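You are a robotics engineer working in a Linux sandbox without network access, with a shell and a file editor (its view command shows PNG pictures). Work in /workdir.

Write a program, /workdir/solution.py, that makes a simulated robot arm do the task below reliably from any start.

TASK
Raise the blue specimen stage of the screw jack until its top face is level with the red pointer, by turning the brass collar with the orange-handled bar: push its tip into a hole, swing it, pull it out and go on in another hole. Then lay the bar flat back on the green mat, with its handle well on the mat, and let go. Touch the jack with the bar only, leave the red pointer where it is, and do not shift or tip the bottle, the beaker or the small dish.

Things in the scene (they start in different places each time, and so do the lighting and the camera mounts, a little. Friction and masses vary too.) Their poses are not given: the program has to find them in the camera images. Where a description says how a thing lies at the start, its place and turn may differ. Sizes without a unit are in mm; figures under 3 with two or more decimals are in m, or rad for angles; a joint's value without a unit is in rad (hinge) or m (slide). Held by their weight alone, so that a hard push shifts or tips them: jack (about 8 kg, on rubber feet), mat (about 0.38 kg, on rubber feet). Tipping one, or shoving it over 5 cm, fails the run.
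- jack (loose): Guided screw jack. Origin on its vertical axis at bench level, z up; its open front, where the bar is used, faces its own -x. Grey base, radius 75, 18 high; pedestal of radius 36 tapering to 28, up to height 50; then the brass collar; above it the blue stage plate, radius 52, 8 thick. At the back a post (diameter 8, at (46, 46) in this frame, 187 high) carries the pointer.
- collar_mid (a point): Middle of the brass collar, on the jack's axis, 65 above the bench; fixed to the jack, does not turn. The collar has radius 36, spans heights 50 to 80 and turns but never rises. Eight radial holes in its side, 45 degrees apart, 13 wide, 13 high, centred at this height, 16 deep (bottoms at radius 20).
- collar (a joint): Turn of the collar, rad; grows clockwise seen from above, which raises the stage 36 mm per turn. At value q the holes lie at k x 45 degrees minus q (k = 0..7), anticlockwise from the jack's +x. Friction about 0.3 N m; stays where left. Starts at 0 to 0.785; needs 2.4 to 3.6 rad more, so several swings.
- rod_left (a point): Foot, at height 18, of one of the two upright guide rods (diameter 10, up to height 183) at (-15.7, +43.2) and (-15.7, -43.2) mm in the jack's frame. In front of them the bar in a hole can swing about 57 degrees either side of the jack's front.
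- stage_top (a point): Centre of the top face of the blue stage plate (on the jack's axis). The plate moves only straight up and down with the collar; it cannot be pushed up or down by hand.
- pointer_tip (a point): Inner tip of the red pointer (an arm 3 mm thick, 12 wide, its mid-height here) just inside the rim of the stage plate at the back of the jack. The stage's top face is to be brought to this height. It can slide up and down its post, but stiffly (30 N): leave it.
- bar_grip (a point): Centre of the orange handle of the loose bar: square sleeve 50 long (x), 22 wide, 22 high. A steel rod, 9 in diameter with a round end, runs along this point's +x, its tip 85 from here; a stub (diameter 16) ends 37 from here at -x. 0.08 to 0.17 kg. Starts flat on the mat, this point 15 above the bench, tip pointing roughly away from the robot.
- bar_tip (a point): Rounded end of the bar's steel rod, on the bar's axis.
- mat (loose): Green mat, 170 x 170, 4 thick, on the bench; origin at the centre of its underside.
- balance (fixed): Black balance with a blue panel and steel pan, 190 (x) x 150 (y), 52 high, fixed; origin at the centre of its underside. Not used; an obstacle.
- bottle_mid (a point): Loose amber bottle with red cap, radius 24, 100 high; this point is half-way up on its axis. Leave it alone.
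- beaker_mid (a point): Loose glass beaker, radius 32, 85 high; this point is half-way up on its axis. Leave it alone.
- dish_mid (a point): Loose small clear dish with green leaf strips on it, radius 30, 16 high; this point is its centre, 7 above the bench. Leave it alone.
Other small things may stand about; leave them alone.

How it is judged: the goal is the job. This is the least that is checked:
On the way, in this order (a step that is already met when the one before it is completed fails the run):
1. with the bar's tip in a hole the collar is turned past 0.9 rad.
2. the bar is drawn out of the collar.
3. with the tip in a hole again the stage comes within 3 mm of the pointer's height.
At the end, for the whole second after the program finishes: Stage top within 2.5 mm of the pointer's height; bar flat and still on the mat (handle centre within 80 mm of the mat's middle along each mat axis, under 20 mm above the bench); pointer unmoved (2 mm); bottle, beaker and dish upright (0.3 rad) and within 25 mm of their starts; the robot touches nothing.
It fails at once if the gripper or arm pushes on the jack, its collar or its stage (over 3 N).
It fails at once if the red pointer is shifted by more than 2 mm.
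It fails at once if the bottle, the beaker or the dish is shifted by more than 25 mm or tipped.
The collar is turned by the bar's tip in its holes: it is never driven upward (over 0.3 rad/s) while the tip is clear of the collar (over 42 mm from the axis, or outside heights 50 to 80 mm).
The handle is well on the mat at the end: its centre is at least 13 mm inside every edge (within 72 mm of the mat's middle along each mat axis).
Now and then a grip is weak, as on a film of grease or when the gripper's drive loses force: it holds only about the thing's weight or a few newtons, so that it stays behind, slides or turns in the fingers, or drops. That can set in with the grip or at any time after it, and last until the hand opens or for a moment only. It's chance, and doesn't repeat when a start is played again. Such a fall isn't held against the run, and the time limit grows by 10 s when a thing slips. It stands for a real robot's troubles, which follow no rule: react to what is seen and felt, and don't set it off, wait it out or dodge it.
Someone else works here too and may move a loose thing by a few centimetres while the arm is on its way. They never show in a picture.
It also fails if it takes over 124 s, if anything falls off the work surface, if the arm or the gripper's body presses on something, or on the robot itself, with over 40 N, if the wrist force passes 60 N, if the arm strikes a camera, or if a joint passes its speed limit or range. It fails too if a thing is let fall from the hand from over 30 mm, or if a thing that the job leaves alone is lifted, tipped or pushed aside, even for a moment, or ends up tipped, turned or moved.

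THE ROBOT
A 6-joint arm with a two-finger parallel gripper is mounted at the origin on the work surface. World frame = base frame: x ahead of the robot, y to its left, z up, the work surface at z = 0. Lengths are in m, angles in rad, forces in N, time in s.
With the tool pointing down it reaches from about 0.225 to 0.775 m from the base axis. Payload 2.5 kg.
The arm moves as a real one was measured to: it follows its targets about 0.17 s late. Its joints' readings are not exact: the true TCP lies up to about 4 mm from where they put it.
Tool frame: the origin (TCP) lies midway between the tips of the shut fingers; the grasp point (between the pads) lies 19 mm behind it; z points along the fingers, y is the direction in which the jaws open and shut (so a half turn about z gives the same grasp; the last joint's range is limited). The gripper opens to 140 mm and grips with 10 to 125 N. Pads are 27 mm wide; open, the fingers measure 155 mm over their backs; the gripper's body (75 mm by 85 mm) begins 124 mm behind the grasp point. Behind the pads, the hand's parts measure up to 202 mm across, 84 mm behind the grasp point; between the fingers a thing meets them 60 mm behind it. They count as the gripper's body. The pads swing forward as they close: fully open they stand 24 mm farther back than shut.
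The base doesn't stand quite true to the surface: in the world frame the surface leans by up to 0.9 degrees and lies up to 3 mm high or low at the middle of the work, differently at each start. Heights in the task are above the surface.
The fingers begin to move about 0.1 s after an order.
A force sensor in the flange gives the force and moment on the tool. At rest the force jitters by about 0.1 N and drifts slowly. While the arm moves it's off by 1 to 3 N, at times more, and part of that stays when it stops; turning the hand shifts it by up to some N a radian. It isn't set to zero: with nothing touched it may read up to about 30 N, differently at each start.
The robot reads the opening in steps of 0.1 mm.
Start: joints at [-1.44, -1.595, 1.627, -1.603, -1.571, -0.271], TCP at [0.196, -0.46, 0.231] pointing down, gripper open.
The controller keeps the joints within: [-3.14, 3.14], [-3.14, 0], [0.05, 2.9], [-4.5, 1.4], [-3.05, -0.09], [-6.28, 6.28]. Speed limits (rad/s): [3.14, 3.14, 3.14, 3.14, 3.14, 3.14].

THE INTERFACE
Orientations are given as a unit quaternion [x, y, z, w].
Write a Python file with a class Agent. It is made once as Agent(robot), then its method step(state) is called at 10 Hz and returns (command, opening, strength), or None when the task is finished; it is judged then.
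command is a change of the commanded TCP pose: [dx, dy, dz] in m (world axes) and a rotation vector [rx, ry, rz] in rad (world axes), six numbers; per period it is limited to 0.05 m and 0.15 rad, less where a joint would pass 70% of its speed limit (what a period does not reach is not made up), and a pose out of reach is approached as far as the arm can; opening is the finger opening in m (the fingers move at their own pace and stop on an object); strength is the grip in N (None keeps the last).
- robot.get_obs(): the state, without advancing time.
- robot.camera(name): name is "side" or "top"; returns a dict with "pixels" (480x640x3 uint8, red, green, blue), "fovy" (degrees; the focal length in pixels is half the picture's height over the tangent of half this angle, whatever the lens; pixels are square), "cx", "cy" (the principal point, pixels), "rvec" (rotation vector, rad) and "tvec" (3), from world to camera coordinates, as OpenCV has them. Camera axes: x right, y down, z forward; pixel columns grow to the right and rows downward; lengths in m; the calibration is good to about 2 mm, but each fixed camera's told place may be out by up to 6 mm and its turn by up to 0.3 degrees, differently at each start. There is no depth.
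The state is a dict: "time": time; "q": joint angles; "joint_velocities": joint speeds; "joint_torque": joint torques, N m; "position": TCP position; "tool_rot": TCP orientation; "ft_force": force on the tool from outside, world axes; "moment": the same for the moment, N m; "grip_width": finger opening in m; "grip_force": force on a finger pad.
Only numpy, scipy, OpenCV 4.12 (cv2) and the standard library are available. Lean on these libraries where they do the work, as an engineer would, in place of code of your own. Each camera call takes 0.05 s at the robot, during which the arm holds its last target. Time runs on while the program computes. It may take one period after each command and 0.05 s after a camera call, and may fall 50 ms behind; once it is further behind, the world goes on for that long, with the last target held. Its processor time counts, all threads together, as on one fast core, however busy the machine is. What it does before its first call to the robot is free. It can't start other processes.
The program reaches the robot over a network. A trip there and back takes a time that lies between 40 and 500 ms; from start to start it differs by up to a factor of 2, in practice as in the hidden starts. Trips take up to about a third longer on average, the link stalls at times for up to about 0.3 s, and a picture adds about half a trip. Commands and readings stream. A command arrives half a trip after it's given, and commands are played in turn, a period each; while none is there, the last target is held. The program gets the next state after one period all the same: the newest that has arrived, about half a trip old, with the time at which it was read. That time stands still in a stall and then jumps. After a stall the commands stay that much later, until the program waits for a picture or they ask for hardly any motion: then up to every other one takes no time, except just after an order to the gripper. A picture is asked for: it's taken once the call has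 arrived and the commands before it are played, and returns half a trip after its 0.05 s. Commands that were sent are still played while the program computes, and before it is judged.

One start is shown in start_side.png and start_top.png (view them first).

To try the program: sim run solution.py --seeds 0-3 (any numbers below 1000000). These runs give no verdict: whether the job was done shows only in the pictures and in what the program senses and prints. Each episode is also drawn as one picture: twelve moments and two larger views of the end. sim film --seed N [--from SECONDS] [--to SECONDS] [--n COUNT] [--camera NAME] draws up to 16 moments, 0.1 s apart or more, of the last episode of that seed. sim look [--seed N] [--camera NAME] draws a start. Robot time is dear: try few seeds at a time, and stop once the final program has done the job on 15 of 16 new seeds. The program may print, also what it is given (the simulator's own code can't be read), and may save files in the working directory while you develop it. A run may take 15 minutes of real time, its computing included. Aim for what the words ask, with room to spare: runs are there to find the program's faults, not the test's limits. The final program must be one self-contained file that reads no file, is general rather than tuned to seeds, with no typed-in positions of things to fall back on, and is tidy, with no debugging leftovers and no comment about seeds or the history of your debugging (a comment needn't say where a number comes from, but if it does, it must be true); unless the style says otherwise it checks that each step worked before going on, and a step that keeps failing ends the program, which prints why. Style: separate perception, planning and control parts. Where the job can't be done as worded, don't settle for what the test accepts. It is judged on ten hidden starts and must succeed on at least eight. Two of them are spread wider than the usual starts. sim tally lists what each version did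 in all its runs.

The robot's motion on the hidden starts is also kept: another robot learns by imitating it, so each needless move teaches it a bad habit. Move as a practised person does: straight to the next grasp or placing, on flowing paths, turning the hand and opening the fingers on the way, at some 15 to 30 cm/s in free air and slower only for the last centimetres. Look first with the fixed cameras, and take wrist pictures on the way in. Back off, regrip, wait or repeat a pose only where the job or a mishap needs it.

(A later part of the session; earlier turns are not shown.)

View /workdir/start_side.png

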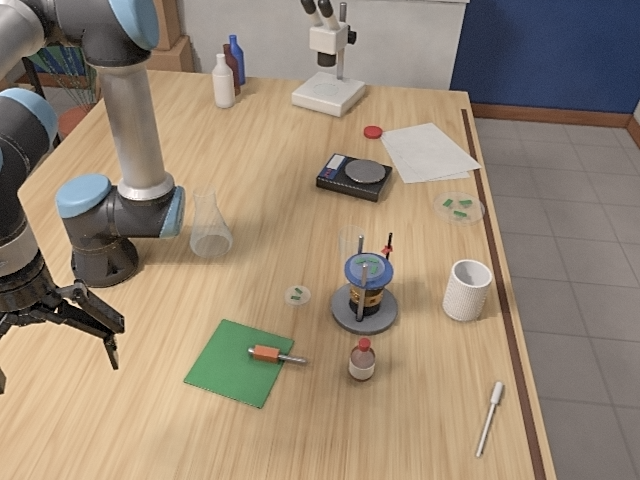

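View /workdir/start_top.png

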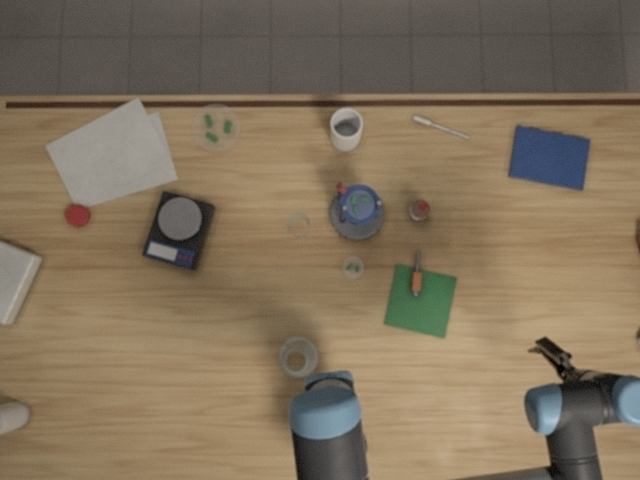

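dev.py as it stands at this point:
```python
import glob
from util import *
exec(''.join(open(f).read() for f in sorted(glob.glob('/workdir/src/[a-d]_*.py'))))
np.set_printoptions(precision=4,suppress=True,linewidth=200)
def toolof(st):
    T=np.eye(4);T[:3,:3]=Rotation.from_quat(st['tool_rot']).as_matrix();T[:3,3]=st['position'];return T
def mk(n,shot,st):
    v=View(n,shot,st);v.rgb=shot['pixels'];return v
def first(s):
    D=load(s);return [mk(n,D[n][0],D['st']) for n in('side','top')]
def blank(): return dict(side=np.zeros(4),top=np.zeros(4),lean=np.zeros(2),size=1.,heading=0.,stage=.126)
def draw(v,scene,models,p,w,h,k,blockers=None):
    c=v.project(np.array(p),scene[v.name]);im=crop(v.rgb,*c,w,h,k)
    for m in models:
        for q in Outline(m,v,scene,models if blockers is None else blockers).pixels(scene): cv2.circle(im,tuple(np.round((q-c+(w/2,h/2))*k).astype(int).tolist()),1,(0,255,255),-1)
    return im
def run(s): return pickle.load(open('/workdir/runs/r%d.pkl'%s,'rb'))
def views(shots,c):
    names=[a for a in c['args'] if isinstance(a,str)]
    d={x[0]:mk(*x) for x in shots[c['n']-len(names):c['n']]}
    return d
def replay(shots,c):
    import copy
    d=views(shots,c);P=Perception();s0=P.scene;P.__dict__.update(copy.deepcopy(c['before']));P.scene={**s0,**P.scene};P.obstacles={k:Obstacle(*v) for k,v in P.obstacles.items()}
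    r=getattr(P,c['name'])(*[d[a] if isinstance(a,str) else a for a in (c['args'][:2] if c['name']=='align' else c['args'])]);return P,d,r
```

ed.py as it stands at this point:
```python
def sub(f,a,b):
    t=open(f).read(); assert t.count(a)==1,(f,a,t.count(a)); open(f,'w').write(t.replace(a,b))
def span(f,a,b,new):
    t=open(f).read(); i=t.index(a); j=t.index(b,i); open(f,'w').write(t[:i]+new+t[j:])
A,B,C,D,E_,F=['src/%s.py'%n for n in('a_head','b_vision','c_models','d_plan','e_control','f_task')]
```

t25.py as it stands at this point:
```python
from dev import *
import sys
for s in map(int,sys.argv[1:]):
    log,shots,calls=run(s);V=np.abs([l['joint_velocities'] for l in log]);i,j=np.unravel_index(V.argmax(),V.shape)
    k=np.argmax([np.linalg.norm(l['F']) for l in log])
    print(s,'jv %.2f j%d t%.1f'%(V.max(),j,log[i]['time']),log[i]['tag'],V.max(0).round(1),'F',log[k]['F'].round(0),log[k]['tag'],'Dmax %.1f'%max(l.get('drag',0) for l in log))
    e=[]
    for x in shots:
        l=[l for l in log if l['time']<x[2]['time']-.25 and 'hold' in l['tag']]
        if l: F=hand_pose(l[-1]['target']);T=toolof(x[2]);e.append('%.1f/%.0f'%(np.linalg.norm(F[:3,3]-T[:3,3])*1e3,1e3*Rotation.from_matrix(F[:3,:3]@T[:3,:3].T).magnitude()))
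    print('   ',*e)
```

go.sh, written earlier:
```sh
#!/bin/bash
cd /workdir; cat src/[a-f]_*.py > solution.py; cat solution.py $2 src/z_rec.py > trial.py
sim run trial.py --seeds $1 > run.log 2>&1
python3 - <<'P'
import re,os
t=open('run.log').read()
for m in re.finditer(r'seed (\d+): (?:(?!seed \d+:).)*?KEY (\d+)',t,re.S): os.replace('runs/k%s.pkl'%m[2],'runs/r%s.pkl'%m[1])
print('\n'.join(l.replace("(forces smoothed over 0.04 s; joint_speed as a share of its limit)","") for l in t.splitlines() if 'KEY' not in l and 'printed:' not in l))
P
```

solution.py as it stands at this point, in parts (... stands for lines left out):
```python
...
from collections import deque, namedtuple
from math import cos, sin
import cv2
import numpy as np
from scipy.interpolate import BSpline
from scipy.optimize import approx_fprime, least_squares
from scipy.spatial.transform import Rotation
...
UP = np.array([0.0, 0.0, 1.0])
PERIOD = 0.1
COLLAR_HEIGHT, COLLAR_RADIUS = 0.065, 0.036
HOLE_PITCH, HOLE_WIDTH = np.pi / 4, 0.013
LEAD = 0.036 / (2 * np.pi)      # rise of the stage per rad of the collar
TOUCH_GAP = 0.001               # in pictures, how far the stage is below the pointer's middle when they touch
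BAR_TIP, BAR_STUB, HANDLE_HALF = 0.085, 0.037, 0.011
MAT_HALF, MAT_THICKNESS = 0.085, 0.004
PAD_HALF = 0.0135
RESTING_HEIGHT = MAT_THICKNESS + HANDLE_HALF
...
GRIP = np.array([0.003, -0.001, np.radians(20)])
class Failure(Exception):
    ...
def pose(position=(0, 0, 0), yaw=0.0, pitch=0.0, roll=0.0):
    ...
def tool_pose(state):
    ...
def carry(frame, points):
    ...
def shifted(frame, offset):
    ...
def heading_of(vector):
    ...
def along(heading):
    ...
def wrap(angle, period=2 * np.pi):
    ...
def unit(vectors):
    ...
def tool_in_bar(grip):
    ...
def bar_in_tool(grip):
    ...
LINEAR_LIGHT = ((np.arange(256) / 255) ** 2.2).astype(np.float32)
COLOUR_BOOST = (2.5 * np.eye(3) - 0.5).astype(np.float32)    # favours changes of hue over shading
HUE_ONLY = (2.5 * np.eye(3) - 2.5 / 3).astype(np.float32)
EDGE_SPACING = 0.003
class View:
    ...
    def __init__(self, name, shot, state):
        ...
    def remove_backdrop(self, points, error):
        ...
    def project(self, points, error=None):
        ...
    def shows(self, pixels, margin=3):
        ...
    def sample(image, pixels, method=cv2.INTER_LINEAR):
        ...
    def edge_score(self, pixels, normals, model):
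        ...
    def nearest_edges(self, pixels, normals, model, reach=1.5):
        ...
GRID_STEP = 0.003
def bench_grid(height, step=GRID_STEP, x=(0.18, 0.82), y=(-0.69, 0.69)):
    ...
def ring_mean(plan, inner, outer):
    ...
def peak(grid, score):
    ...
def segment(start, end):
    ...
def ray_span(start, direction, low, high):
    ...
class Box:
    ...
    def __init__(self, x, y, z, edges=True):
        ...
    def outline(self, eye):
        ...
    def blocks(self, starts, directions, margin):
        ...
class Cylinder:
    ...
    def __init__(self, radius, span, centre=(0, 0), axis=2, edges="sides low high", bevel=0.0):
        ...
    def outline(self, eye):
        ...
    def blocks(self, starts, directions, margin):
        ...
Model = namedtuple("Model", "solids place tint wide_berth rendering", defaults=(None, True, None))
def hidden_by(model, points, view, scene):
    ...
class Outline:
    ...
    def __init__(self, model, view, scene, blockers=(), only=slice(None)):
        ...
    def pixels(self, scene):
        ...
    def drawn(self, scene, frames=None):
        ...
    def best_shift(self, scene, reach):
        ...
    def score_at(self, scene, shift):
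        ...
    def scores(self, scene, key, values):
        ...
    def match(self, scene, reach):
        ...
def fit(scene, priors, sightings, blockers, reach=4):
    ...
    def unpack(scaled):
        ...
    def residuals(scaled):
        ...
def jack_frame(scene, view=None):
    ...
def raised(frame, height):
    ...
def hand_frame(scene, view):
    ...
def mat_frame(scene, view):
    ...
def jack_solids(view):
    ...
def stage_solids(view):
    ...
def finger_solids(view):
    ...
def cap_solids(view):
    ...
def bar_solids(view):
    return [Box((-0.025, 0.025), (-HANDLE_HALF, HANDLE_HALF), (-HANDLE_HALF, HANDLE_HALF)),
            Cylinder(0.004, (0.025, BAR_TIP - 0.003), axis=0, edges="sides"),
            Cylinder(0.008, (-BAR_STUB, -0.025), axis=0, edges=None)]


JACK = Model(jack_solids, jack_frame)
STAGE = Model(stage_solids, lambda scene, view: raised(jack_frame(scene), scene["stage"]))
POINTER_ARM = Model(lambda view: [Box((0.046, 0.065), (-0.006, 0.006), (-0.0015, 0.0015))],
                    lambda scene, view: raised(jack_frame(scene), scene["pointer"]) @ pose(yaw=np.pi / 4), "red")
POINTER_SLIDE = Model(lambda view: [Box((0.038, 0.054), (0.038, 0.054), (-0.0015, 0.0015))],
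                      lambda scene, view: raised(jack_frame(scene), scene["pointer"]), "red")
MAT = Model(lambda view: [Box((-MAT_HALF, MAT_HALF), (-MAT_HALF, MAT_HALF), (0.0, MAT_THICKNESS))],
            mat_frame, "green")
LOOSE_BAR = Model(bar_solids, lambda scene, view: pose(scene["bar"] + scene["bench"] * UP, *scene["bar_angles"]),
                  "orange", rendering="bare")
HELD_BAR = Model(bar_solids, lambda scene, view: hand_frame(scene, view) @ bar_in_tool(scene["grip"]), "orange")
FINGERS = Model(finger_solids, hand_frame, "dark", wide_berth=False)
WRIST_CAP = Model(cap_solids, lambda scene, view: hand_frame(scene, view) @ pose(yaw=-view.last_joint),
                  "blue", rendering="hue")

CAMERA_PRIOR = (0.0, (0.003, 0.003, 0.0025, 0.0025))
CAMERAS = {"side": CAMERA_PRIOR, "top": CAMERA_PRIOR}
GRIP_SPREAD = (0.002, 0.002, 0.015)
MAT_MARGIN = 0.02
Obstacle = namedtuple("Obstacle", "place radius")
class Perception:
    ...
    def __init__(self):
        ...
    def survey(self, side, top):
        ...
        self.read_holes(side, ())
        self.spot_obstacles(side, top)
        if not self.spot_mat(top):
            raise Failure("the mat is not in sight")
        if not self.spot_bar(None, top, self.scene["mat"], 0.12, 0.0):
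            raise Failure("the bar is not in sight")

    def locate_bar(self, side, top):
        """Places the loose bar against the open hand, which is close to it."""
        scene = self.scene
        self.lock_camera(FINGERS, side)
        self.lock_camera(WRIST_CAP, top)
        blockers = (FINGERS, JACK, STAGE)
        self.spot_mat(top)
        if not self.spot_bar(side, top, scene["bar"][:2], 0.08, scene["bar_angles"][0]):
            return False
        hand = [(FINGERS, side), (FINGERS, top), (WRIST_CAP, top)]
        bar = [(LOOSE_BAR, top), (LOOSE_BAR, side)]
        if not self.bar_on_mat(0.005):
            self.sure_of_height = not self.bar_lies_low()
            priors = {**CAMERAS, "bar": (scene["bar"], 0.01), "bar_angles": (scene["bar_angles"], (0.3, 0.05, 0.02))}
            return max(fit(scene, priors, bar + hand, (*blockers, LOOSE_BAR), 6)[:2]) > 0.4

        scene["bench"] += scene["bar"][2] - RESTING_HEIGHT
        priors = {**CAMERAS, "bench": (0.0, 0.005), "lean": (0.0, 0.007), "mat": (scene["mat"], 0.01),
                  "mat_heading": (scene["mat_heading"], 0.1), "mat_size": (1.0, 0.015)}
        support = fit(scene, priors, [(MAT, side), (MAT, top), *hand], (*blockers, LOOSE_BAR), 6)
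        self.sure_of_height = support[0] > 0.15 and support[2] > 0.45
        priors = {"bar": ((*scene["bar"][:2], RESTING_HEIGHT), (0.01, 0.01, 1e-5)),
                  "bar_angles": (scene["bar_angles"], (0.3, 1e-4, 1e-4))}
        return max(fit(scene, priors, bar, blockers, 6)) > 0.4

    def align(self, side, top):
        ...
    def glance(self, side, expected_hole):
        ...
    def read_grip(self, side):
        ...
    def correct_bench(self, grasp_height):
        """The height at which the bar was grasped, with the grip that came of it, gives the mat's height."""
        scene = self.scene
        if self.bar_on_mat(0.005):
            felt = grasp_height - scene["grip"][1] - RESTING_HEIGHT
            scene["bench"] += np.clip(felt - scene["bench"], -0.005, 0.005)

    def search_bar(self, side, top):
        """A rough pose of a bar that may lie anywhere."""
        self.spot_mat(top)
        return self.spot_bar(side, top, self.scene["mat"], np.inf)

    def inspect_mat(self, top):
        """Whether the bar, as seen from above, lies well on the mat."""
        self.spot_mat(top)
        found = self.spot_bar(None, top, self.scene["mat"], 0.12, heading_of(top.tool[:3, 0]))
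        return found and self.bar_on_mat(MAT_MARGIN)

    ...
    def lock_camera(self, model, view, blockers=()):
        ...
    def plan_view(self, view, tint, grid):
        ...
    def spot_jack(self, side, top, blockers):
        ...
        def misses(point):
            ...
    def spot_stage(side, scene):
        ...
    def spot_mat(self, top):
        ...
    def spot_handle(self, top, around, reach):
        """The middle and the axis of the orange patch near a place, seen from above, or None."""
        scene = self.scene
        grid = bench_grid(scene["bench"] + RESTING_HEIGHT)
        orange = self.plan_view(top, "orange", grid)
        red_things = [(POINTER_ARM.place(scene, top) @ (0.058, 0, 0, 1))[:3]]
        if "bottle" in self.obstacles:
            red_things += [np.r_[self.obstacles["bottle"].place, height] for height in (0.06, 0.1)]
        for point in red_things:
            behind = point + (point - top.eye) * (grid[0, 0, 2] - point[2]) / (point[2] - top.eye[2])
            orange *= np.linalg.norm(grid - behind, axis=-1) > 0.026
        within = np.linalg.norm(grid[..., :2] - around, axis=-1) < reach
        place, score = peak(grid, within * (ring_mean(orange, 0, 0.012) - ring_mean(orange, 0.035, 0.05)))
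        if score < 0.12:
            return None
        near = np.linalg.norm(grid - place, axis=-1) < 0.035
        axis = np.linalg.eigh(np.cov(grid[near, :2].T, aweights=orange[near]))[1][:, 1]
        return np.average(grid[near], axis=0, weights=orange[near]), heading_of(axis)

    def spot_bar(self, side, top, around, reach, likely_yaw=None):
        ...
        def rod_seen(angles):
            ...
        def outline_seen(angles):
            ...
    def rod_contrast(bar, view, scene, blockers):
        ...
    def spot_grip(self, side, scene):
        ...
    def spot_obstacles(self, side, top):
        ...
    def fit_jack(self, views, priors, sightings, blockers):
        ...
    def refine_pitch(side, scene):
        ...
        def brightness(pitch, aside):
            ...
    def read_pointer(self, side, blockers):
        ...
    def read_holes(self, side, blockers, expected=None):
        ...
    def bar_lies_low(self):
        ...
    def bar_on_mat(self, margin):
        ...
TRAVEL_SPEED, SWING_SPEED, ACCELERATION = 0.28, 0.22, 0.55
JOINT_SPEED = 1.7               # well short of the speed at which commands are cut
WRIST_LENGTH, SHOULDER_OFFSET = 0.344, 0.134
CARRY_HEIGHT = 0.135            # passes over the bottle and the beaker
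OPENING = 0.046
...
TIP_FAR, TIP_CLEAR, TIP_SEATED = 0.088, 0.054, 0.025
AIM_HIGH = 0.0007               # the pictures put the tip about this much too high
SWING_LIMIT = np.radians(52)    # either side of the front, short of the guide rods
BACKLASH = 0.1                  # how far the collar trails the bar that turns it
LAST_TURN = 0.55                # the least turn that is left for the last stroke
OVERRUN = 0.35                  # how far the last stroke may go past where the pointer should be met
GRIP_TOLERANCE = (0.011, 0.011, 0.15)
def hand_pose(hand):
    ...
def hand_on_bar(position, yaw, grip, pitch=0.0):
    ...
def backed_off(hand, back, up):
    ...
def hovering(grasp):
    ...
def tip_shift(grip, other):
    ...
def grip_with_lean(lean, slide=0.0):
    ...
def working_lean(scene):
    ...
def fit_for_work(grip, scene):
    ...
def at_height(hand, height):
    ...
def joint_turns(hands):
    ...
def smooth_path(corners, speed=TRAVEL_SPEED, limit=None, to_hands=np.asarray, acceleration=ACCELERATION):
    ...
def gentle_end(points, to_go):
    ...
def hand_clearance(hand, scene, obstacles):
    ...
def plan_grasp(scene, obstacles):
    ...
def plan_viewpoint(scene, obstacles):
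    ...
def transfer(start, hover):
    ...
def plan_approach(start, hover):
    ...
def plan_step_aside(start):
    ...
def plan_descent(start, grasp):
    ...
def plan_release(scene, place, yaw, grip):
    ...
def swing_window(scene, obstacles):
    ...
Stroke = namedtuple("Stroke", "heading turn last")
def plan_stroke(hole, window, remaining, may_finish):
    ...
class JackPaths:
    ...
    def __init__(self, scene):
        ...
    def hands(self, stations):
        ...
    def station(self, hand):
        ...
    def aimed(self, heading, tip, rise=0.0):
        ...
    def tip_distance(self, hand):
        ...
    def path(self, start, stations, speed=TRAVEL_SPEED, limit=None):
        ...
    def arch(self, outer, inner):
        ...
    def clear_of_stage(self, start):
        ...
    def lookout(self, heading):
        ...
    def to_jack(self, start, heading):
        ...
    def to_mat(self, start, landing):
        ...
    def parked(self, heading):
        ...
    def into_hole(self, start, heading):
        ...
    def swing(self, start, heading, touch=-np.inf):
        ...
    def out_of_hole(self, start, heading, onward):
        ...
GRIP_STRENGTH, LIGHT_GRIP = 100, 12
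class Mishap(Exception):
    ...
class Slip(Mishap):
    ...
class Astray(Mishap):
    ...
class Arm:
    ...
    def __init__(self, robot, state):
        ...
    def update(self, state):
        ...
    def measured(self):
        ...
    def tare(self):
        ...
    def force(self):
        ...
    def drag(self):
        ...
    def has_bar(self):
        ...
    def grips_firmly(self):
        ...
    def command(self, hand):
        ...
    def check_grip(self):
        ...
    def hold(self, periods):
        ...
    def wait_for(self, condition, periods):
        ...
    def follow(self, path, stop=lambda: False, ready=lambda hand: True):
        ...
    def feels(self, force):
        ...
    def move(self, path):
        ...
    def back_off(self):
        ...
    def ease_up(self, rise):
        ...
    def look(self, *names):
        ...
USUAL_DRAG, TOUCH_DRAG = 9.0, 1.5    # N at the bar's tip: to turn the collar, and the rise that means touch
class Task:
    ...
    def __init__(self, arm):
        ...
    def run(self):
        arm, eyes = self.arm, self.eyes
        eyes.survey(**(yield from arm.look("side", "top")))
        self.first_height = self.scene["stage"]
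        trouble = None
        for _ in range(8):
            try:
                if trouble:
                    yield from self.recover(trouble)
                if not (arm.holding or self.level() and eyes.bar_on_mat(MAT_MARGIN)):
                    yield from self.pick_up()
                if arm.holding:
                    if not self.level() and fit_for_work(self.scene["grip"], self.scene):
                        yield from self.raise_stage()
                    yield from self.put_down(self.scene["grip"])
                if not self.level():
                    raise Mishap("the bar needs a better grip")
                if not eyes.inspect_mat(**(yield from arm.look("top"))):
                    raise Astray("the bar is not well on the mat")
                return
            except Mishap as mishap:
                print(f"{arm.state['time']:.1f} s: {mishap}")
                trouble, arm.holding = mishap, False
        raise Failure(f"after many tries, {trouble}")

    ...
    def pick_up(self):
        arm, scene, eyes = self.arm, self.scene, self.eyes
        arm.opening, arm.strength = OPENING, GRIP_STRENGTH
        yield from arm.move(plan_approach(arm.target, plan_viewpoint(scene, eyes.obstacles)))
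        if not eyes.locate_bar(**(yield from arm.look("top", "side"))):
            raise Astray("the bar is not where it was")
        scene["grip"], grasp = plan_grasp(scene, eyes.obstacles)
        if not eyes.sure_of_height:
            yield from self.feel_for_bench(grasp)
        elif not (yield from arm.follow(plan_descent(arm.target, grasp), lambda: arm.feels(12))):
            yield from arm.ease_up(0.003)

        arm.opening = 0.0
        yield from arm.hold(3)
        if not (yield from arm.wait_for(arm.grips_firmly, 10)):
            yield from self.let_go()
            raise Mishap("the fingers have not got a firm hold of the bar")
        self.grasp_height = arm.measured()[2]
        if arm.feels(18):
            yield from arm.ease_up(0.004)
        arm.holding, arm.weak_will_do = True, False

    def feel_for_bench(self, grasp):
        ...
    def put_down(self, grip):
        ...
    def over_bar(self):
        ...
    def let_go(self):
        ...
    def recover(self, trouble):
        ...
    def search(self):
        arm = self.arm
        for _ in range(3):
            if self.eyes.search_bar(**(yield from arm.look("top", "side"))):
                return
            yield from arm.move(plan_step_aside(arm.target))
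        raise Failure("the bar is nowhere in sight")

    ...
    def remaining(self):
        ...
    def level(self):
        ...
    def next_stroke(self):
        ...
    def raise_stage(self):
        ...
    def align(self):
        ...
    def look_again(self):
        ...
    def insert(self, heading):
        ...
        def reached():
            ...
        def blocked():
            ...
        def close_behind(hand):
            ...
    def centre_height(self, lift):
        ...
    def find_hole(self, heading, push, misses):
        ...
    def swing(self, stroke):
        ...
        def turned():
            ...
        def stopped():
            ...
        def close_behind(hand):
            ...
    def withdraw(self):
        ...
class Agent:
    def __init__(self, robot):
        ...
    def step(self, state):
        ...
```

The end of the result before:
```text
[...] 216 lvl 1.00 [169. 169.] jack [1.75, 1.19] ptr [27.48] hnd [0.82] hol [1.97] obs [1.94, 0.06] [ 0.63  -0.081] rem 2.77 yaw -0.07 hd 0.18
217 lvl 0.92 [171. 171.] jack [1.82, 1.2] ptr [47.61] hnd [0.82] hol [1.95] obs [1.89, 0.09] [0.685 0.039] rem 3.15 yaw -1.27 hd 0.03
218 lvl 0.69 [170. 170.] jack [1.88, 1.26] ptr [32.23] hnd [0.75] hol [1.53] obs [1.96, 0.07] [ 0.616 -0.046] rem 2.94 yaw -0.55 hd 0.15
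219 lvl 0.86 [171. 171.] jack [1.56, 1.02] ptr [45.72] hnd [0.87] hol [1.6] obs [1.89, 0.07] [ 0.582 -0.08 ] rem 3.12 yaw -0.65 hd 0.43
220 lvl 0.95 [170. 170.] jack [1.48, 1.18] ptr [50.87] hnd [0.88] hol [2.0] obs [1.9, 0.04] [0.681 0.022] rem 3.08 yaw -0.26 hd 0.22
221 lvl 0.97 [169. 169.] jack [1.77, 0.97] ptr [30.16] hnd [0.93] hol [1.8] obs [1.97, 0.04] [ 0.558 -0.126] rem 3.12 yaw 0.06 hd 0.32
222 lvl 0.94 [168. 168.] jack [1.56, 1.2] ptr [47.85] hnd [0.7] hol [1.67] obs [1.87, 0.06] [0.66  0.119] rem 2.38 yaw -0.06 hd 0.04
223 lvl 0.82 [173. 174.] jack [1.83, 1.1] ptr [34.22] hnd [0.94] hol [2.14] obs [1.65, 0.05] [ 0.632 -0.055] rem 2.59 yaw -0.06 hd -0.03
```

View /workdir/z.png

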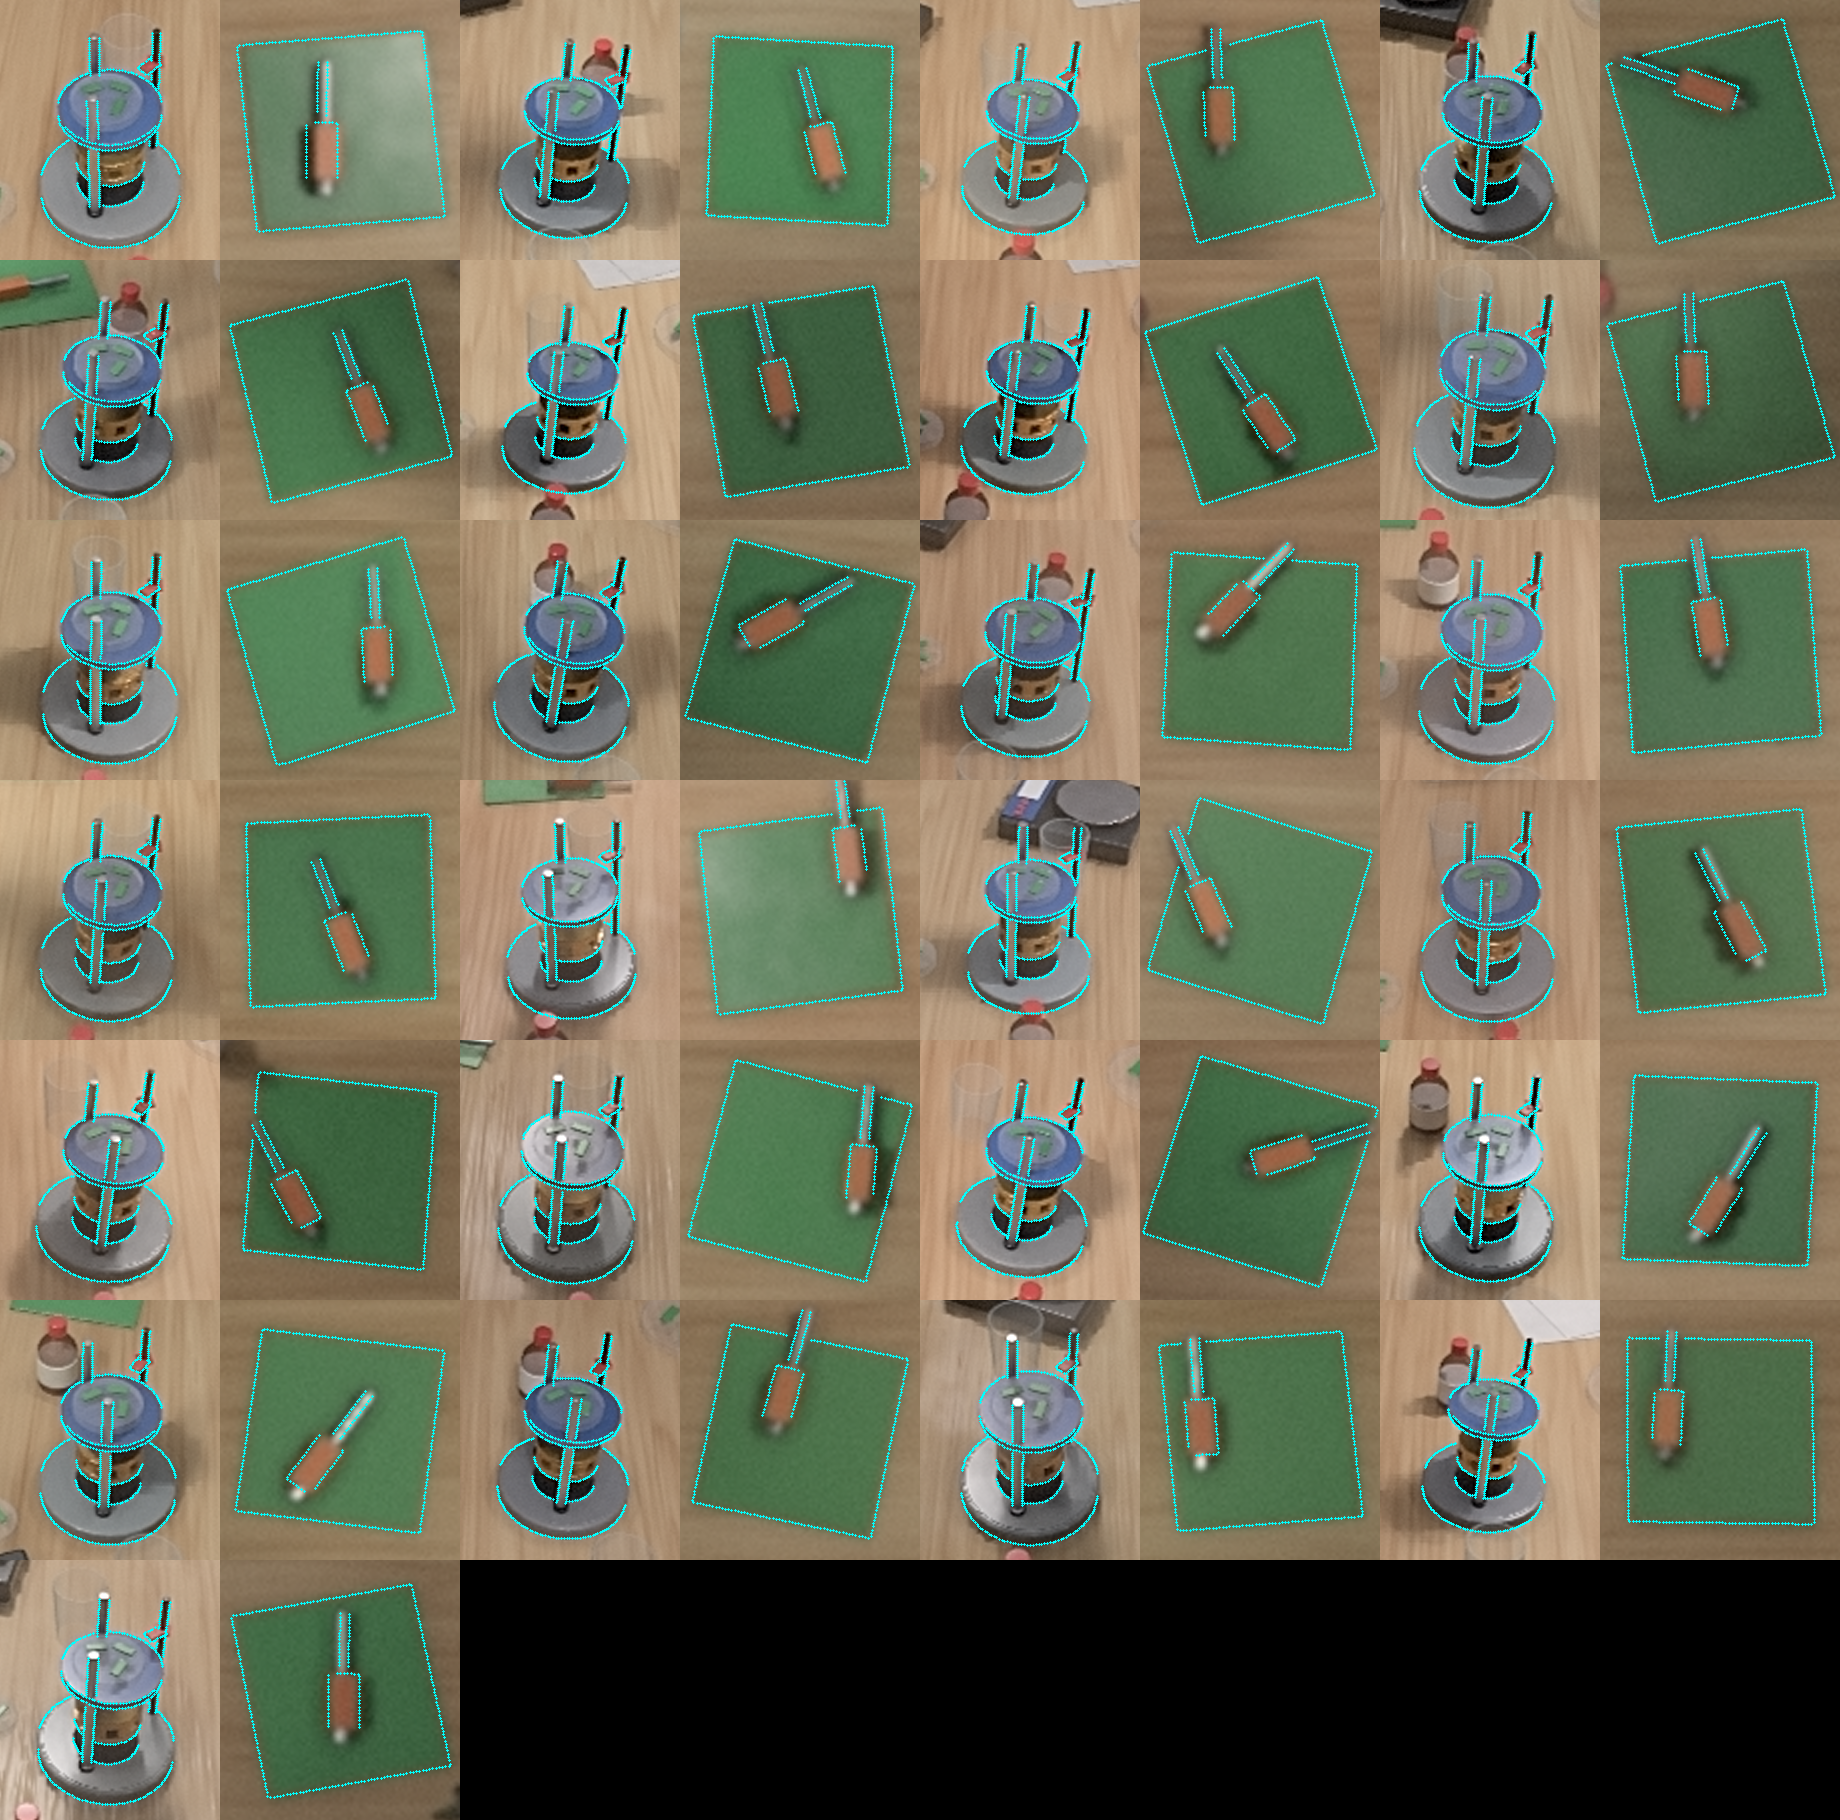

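```bash
cd /workdir && python3 - <<'P'
from dev import *
np.set_printoptions(precision=1)
for s in (12,13,18,22,23,24,25,26,27,28,29):
    log,shots,calls=run(s)
    for c in calls:
        if c['name'] in('locate_bar','inspect_mat','align','search_bar'):
            P,d,r=replay(shots,c);a=c['after'];sc=P.scene
            Q=Perception();Q.scene.update(sc)
            print(s,c['name'],r,c['result'],P.sure_of_height,'mat seen',Q.spot_mat(d['top']),(sc['mat']-a['mat'])*1e3,'bench %.1f %.1f'%(sc['bench']*1e3,a['bench']*1e3),(sc['bar']-a['bar'])*1e3)
np.set_printoptions(precision=2)
for s in (212,6,13,30,7):
    v=dict(zip(('side','top'),first(s))) if s!=30 else {x[0]:mk(*x) for x in run(s)[1][:2]}
    P=Perception();P.survey(**v);top=v['top'];sc=P.scene
    spots=top.project(bench_grid(0.0,0.02)).reshape(-1,2)
    pts=sc['bar']+np.linspace(-.015,.015,5)[:,None]*along(sc['bar_angles'][0])
    L=top.sample(top.log,top.project(pts,sc['top']))-np.median(top.sample(top.log,spots),axis=0)
    grid=bench_grid(.015);o=P.plan_view(top,'orange',grid);S=ring_mean(o,0,.012)-ring_mean(o,.035,.05)
    far=(np.linalg.norm(grid-sc['bar'],axis=-1)>.05);near=np.linalg.norm(grid[...,:2]-sc['mat'],axis=-1)<.15
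    print(s,'warm',L[:,0]-L[:,1],'yel',L[:,1]-L[:,2],'bg',S[far&near].max())
P
```

```text
12 locate_bar True True True mat seen True [ 0.  -0.2] bench 2.9 3.1 [-4.9  1.9 -0. ]
12 align True True True mat seen True [-0.  -0.4] bench 3.1 3.1 [0. 0. 0.]
12 align True True True mat seen True [ 0.2 -0.2] bench -1.9 -1.9 [0. 0. 0.]
12 inspect_mat True True True mat seen True [ 1.  -0.1] bench -1.9 -1.9 [0. 0. 0.]
13 locate_bar True True True mat seen True [-0.2  0.4] bench 0.1 0.7 [0.3 0.6 0. ]
13 align True True False mat seen True [-0.5 -1.7] bench 0.7 0.7 [0. 0. 0.]
13 search_bar True True False mat seen True [-1.   4.1] bench 5.3 5.3 [ 0.3  0.9 -3.9]
13 locate_bar True True True mat seen True [-0.4 -0.2] bench 3.8 3.7 [-0.1 -0.2 -0. ]
13 align True True False mat seen True [-0.5 -0.5] bench 3.7 3.7 [0. 0. 0.]
13 inspect_mat True True False mat seen True [-1.3  3.8] bench 4.6 4.6 [-0. -0.  0.]
18 locate_bar True True True mat seen True [ 0.6 -0. ] bench 5.1 5.3 [-1.3  3.8  0. ]
18 align True True False mat seen True [ 0.1 -0.1] bench 5.3 5.3 [0. 0. 0.]
18 inspect_mat True True False mat seen True [-0.1  0.4] bench 5.4 5.4 [ 0.  0. -0.]
22 locate_bar True True True mat seen True [0. 0.] bench 0.1 0.1 [-0.  0.  0.]
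22 locate_bar True True True mat seen True [-0.1 -0. ] bench -0.8 -0.6 [-0.1 -0.   0. ]
22 align True True False mat seen True [-1.1  0.2] bench -0.6 -0.6 [0. 0. 0.]
22 inspect_mat True True False mat seen True [1.  0.4] bench -0.5 -0.5 [ 0.  0. -0.]
23 locate_bar True True True mat seen True [0.4 0.2] bench 9.4 7.1 [ 0.1 -0.5 -0. ]
23 align True True False mat seen True [-2.9  0.3] bench 7.1 7.1 [0. 0. 0.]
23 inspect_mat True True False mat seen True [-1.1  0.3] bench 10.3 10.3 [-0.  0.  0.]
24 locate_bar True True True mat seen True [-0.   0.4] bench -0.9 -0.2 [-0.5 -0.   0. ]
24 align True True False mat seen True [-0.7 -1. ] bench -0.2 -0.2 [0. 0. 0.]
24 inspect_mat True True False mat seen True [0.7 0.1] bench 0.6 0.6 [-0.  0.  0.]
25 locate_bar True True True mat seen True [ 0.8 -2.1] bench 0.5 -1.2 [-0.1 -1.3 -0. ]
25 align True True False mat seen True [-0. -0.] bench -1.2 -1.2 [0. 0. 0.]
25 inspect_mat True True False mat seen True [1.5 0. ] bench -1.5 -1.5 [ 0. -0.  0.]
26 locate_bar True True True mat seen True [ 0.1 -0.6] bench -1.0 -1.4 [ 0.  -0.1 -0. ]
26 align True True False mat seen True [-0.3 -0.2] bench -1.4 -1.4 [0. 0. 0.]
26 align True True False mat seen True [-0.1 -0.3] bench -0.6 -0.6 [0. 0. 0.]
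26 inspect_mat True True False mat seen True [-0.5  0.4] bench -0.6 -0.6 [0. 0. 0.]
27 locate_bar True True True mat seen False [ 0.1 -0.3] bench 7.1 7.0 [ 0.5 -0.  -0. ]
27 align True True True mat seen True [-0.3  0. ] bench 7.0 7.0 [0. 0. 0.]
27 align True True True mat seen True [-0.3 -0. ] bench 7.4 7.4 [0. 0. 0.]
27 inspect_mat False False True mat seen True [-0.4 -0.2] bench 7.4 7.4 [0. 0. 0.]
27 search_bar True True True mat seen True [-0.1 -0.1] bench 7.4 7.4 [0. 0. 0.]
27 locate_bar True True False mat seen True [-0.5  0.2] bench 7.4 7.4 [0. 0. 0.]
27 locate_bar True True False mat seen True [-0.3 -0.1] bench 7.4 7.4 [0. 0. 0.]
27 inspect_mat True True False mat seen True [-0.4  0.4] bench 7.4 7.4 [0. 0. 0.]
28 locate_bar True True True mat seen True [0.1 1.2] bench 2.2 3.5 [-0.   0.5  0. ]
28 align True True True mat seen True [-0.2  0.1] bench 3.5 3.5 [0. 0. 0.]
28 search_bar True True True mat seen True [0.  0.5] bench 5.1 5.1 [0. 0. 0.]
28 locate_bar True True False mat seen True [-0.3  0. ] bench 5.1 5.1 [0. 0. 0.]
28 align True True False mat seen True [-0.1 -0. ] bench 5.1 5.1 [0. 0. 0.]
28 inspect_mat True True False mat seen True [1.6 0.4] bench 5.1 5.1 [0. 0. 0.]
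29 locate_bar True True True mat seen True [0. 0.] bench 8.1 8.8 [-0.6 -0.1 -0. ]
29 align True True True mat seen True [-0.7  0.6] bench 8.8 8.8 [0. 0. 0.]
29 inspect_mat True True True mat seen True [-0.3  0.5] bench 8.2 8.2 [0. 0. 0.]
212 warm [0.12 0.14 0.14 0.14 0.13] yel [-0.04 -0.03 -0.03 -0.02 -0.03] bg 8.4333206e-18
6 warm [0.15 0.16 0.16 0.16 0.15] yel [0.05 0.07 0.07 0.07 0.06] bg 1.0643852e-17
13 warm [0.14 0.17 0.16 0.16 0.14] yel [-0.01  0.01 -0.   -0.01 -0.02] bg 1.2419048e-17
30 warm [0.15 0.17 0.17 0.18 0.16] yel [-0.04 -0.03 -0.02 -0.02 -0.03] bg 1.6750924e-17
7 warm [0.18 0.19 0.19 0.19 0.17] yel [0.07 0.07 0.08 0.09 0.08] bg 1.3593185e-17
```

```bash
cd /workdir && python3 - <<'P'
from ed import *
sub(C,"""        if score < 0.25:
            return None""","""        if score < 0.12:
            return None""")
P
./go.sh 30,202,212,217; python3 t25.py 30 202 212 217
```

```text
seed 30: ran (40.62 s, 1.82 s of it while the program computed)
  peaks : {'wrist_N': 13.76, 'joint_speed': 0.53}
    locate True True bench 0.0022 [ 0.4016 -0.3973  0.015 ] [ 0.0022  0.0029 -0.    ] -0.08
    align True [ 0.0015 -0.0048  0.4332] [ 0.5442 -0.0884  0.0632] rem 2.72 ['bottle', 'beaker']
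    glance 0.2 [ 0.0022 -0.002   0.417 ] rem 1.67 exp 1.75 hole -0.010
    glance 0.1 [ 0.0023 -0.0051  0.3569] rem 0.59 exp 0.55 hole 0.014
    glance 0.1 [ 0.0022 -0.0035  0.4236] rem -0.05 exp -0.06 hole 0.020
    inspect_mat True [ 0.4064 -0.4041  0.015 ] [-0.1437  0.      0.    ] [-0.0104  0.0084]
seed 202: ran (41.77 s, 2.06 s of it while the program computed)
  peaks : {'wrist_N': 13.71, 'joint_speed': 0.49}
    locate True True bench 0.0007 [ 0.476  -0.3657  0.015 ] [-0.003   0.0114  0.    ] 1.2
    align True [ 0.0038 -0.0031  0.3818] [ 0.6634 -0.0112  0.0657] rem 2.96 ['bottle', 'beaker']
    glance 0.1 [ 0.0054 -0.0031  0.3821] rem 1.69 exp 1.62 hole 0.065
    glance 0.1 [ 0.0056 -0.003   0.4329] rem 0.67 exp 0.55 hole 0.098
    glance 0.0 [ 0.0024 -0.0029  0.3747] rem -0.00 exp -0.09 hole 0.088
    inspect_mat True [ 0.4228 -0.3881  0.015 ] [-0.085  0.     0.   ] [-0.0129 -0.0018]
seed 212: stopped at 134.01 s: out of time (134.01 s, 2.56 s of it while the program computed)
  peaks : {'wrist_N': 13.12, 'joint_speed': 0.53}
    locate True True bench 0.0044 [0.4994 0.3611 0.015 ] [-0.0077  0.0116 -0.    ] 0.26
    9.6 s: the grip has gone weak
    locate True True bench 0.0041 [0.4981 0.3634 0.015 ] [-0.0012  0.0023  0.    ] 0.29
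    align True [ 0.0022 -0.0036  0.3585] [ 0.5238 -0.0002  0.076 ] rem 2.83 ['bottle']
    glance 0.1 [ 0.002  -0.0018  0.3758] rem 1.48 exp 1.30 hole 0.108
    glance 0.1 [ 0.0028 -0.0035  0.4061] rem 0.64 exp 0.58 hole 0.098
    glance 0.1 [ 0.0006 -0.0052  0.3725] rem -0.15 exp -0.24 hole 0.078
    glance 0.1 [ 0.0004 -0.0045  0.3819] rem -0.17 exp -0.35 hole 0.172
    glance 0.2 [ 0.0008 -0.0039  0.3717] rem -0.18 exp -0.35 hole 0.175
    glance 0.1 [ 0.0011 -0.0043  0.423 ] rem -0.17 exp -0.35 hole 0.170
    glance 0.1 [-0.0003 -0.0031  0.3788] rem -0.17 exp -0.35 hole 0.171
    glance 0.1 [-0.0002 -0.0034  0.3861] rem -0.18 exp -0.35 hole 0.185
    glance 0.1 [ 0.0003 -0.005   0.3731] rem -0.18 exp -0.35 hole 0.174
    glance 0.1 [ 0.0011 -0.0048  0.4243] rem -0.17 exp -0.35 hole 0.170
    glance 0.1 [ 0.0006 -0.0038  0.423 ] rem -0.17 exp -0.35 hole 0.181
    glance 0.1 [ 0.0006 -0.004   0.3742] rem -0.18 exp -0.35 hole 0.176
    glance 0.1 [ 0.0004 -0.0046  0.3818] rem -0.16 exp -0.35 hole 0.173
seed 217: ran (48.47 s, 1.99 s of it while the program computed)
  peaks : {'wrist_N': 14.66, 'joint_speed': 0.49}
    locate True True bench 0.0006 [0.4483 0.395  0.015 ] [-0.0007  0.0022 -0.    ] -1.28
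    align True [ 0.0031 -0.0005  0.3713] [0.6867 0.0415 0.067 ] rem 3.16 ['bottle', 'beaker']
    glance 0.1 [ 0.0006 -0.0032  0.4478] rem 1.85 exp 1.89 hole 0.031
    glance 0.2 [ 0.0043 -0.0009  0.3982] rem 0.62 exp 0.55 hole 0.088
    glance 0.1 [ 0.002  -0.0003  0.3775] rem -0.01 exp -0.11 hole 0.044
    inspect_mat True [0.4253 0.4231 0.015 ] [-0.2018  0.      0.    ] [-0.0128  0.0037]
seed 30 drawn, picture: /workdir/pics/film_80_30.png
seed 202 drawn, picture: /workdir/pics/film_80_202.png
seed 212 drawn, picture: /workdir/pics/film_80_212.png
seed 217 drawn, picture: /workdir/pics/film_80_217.png
4 run
30 jv 1.67 j5 t17.9 raise_stage/withdraw/follow [0.9 0.7 0.6 0.7 0.7 1.7] F [ -3. -14.  -1.] raise_stage/withdraw/follow Dmax 13.7
    0.0/0 0.0/0 0.1/0 0.0/0 0.1/0 0.1/0 0.2/1 0.2/1 0.2/0 0.2/0
202 jv 1.55 j5 t18.9 raise_stage/withdraw/follow [0.7 0.5 0.6 0.6 0.6 1.5] F [ -2. -13.   0.] raise_stage/withdraw/follow Dmax 12.8
    0.0/0 0.0/0 0.2/0 0.0/0 0.2/1 0.2/0 0.3/1 0.4/2 0.2/0 0.2/0
Traceback (most recent call last):
  File "/workdir/t25.py", line 4, in <module>
    log,shots,calls=run(s);V=np.abs([l['joint_velocities'] for l in log]);i,j=np.unravel_index(V.argmax(),V.shape)
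                    ~~~^^^
  File "/workdir/dev.py", line 17, in run
    def run(s): return pickle.load(open('/workdir/runs/r%d.pkl'%s,'rb'))
                                   ~~~~^^^^^^^^^^^^^^^^^^^^^^^^^^^^^^^^
FileNotFoundError: [Errno 2] No such file or directory: '/workdir/runs/r212.pkl'
```

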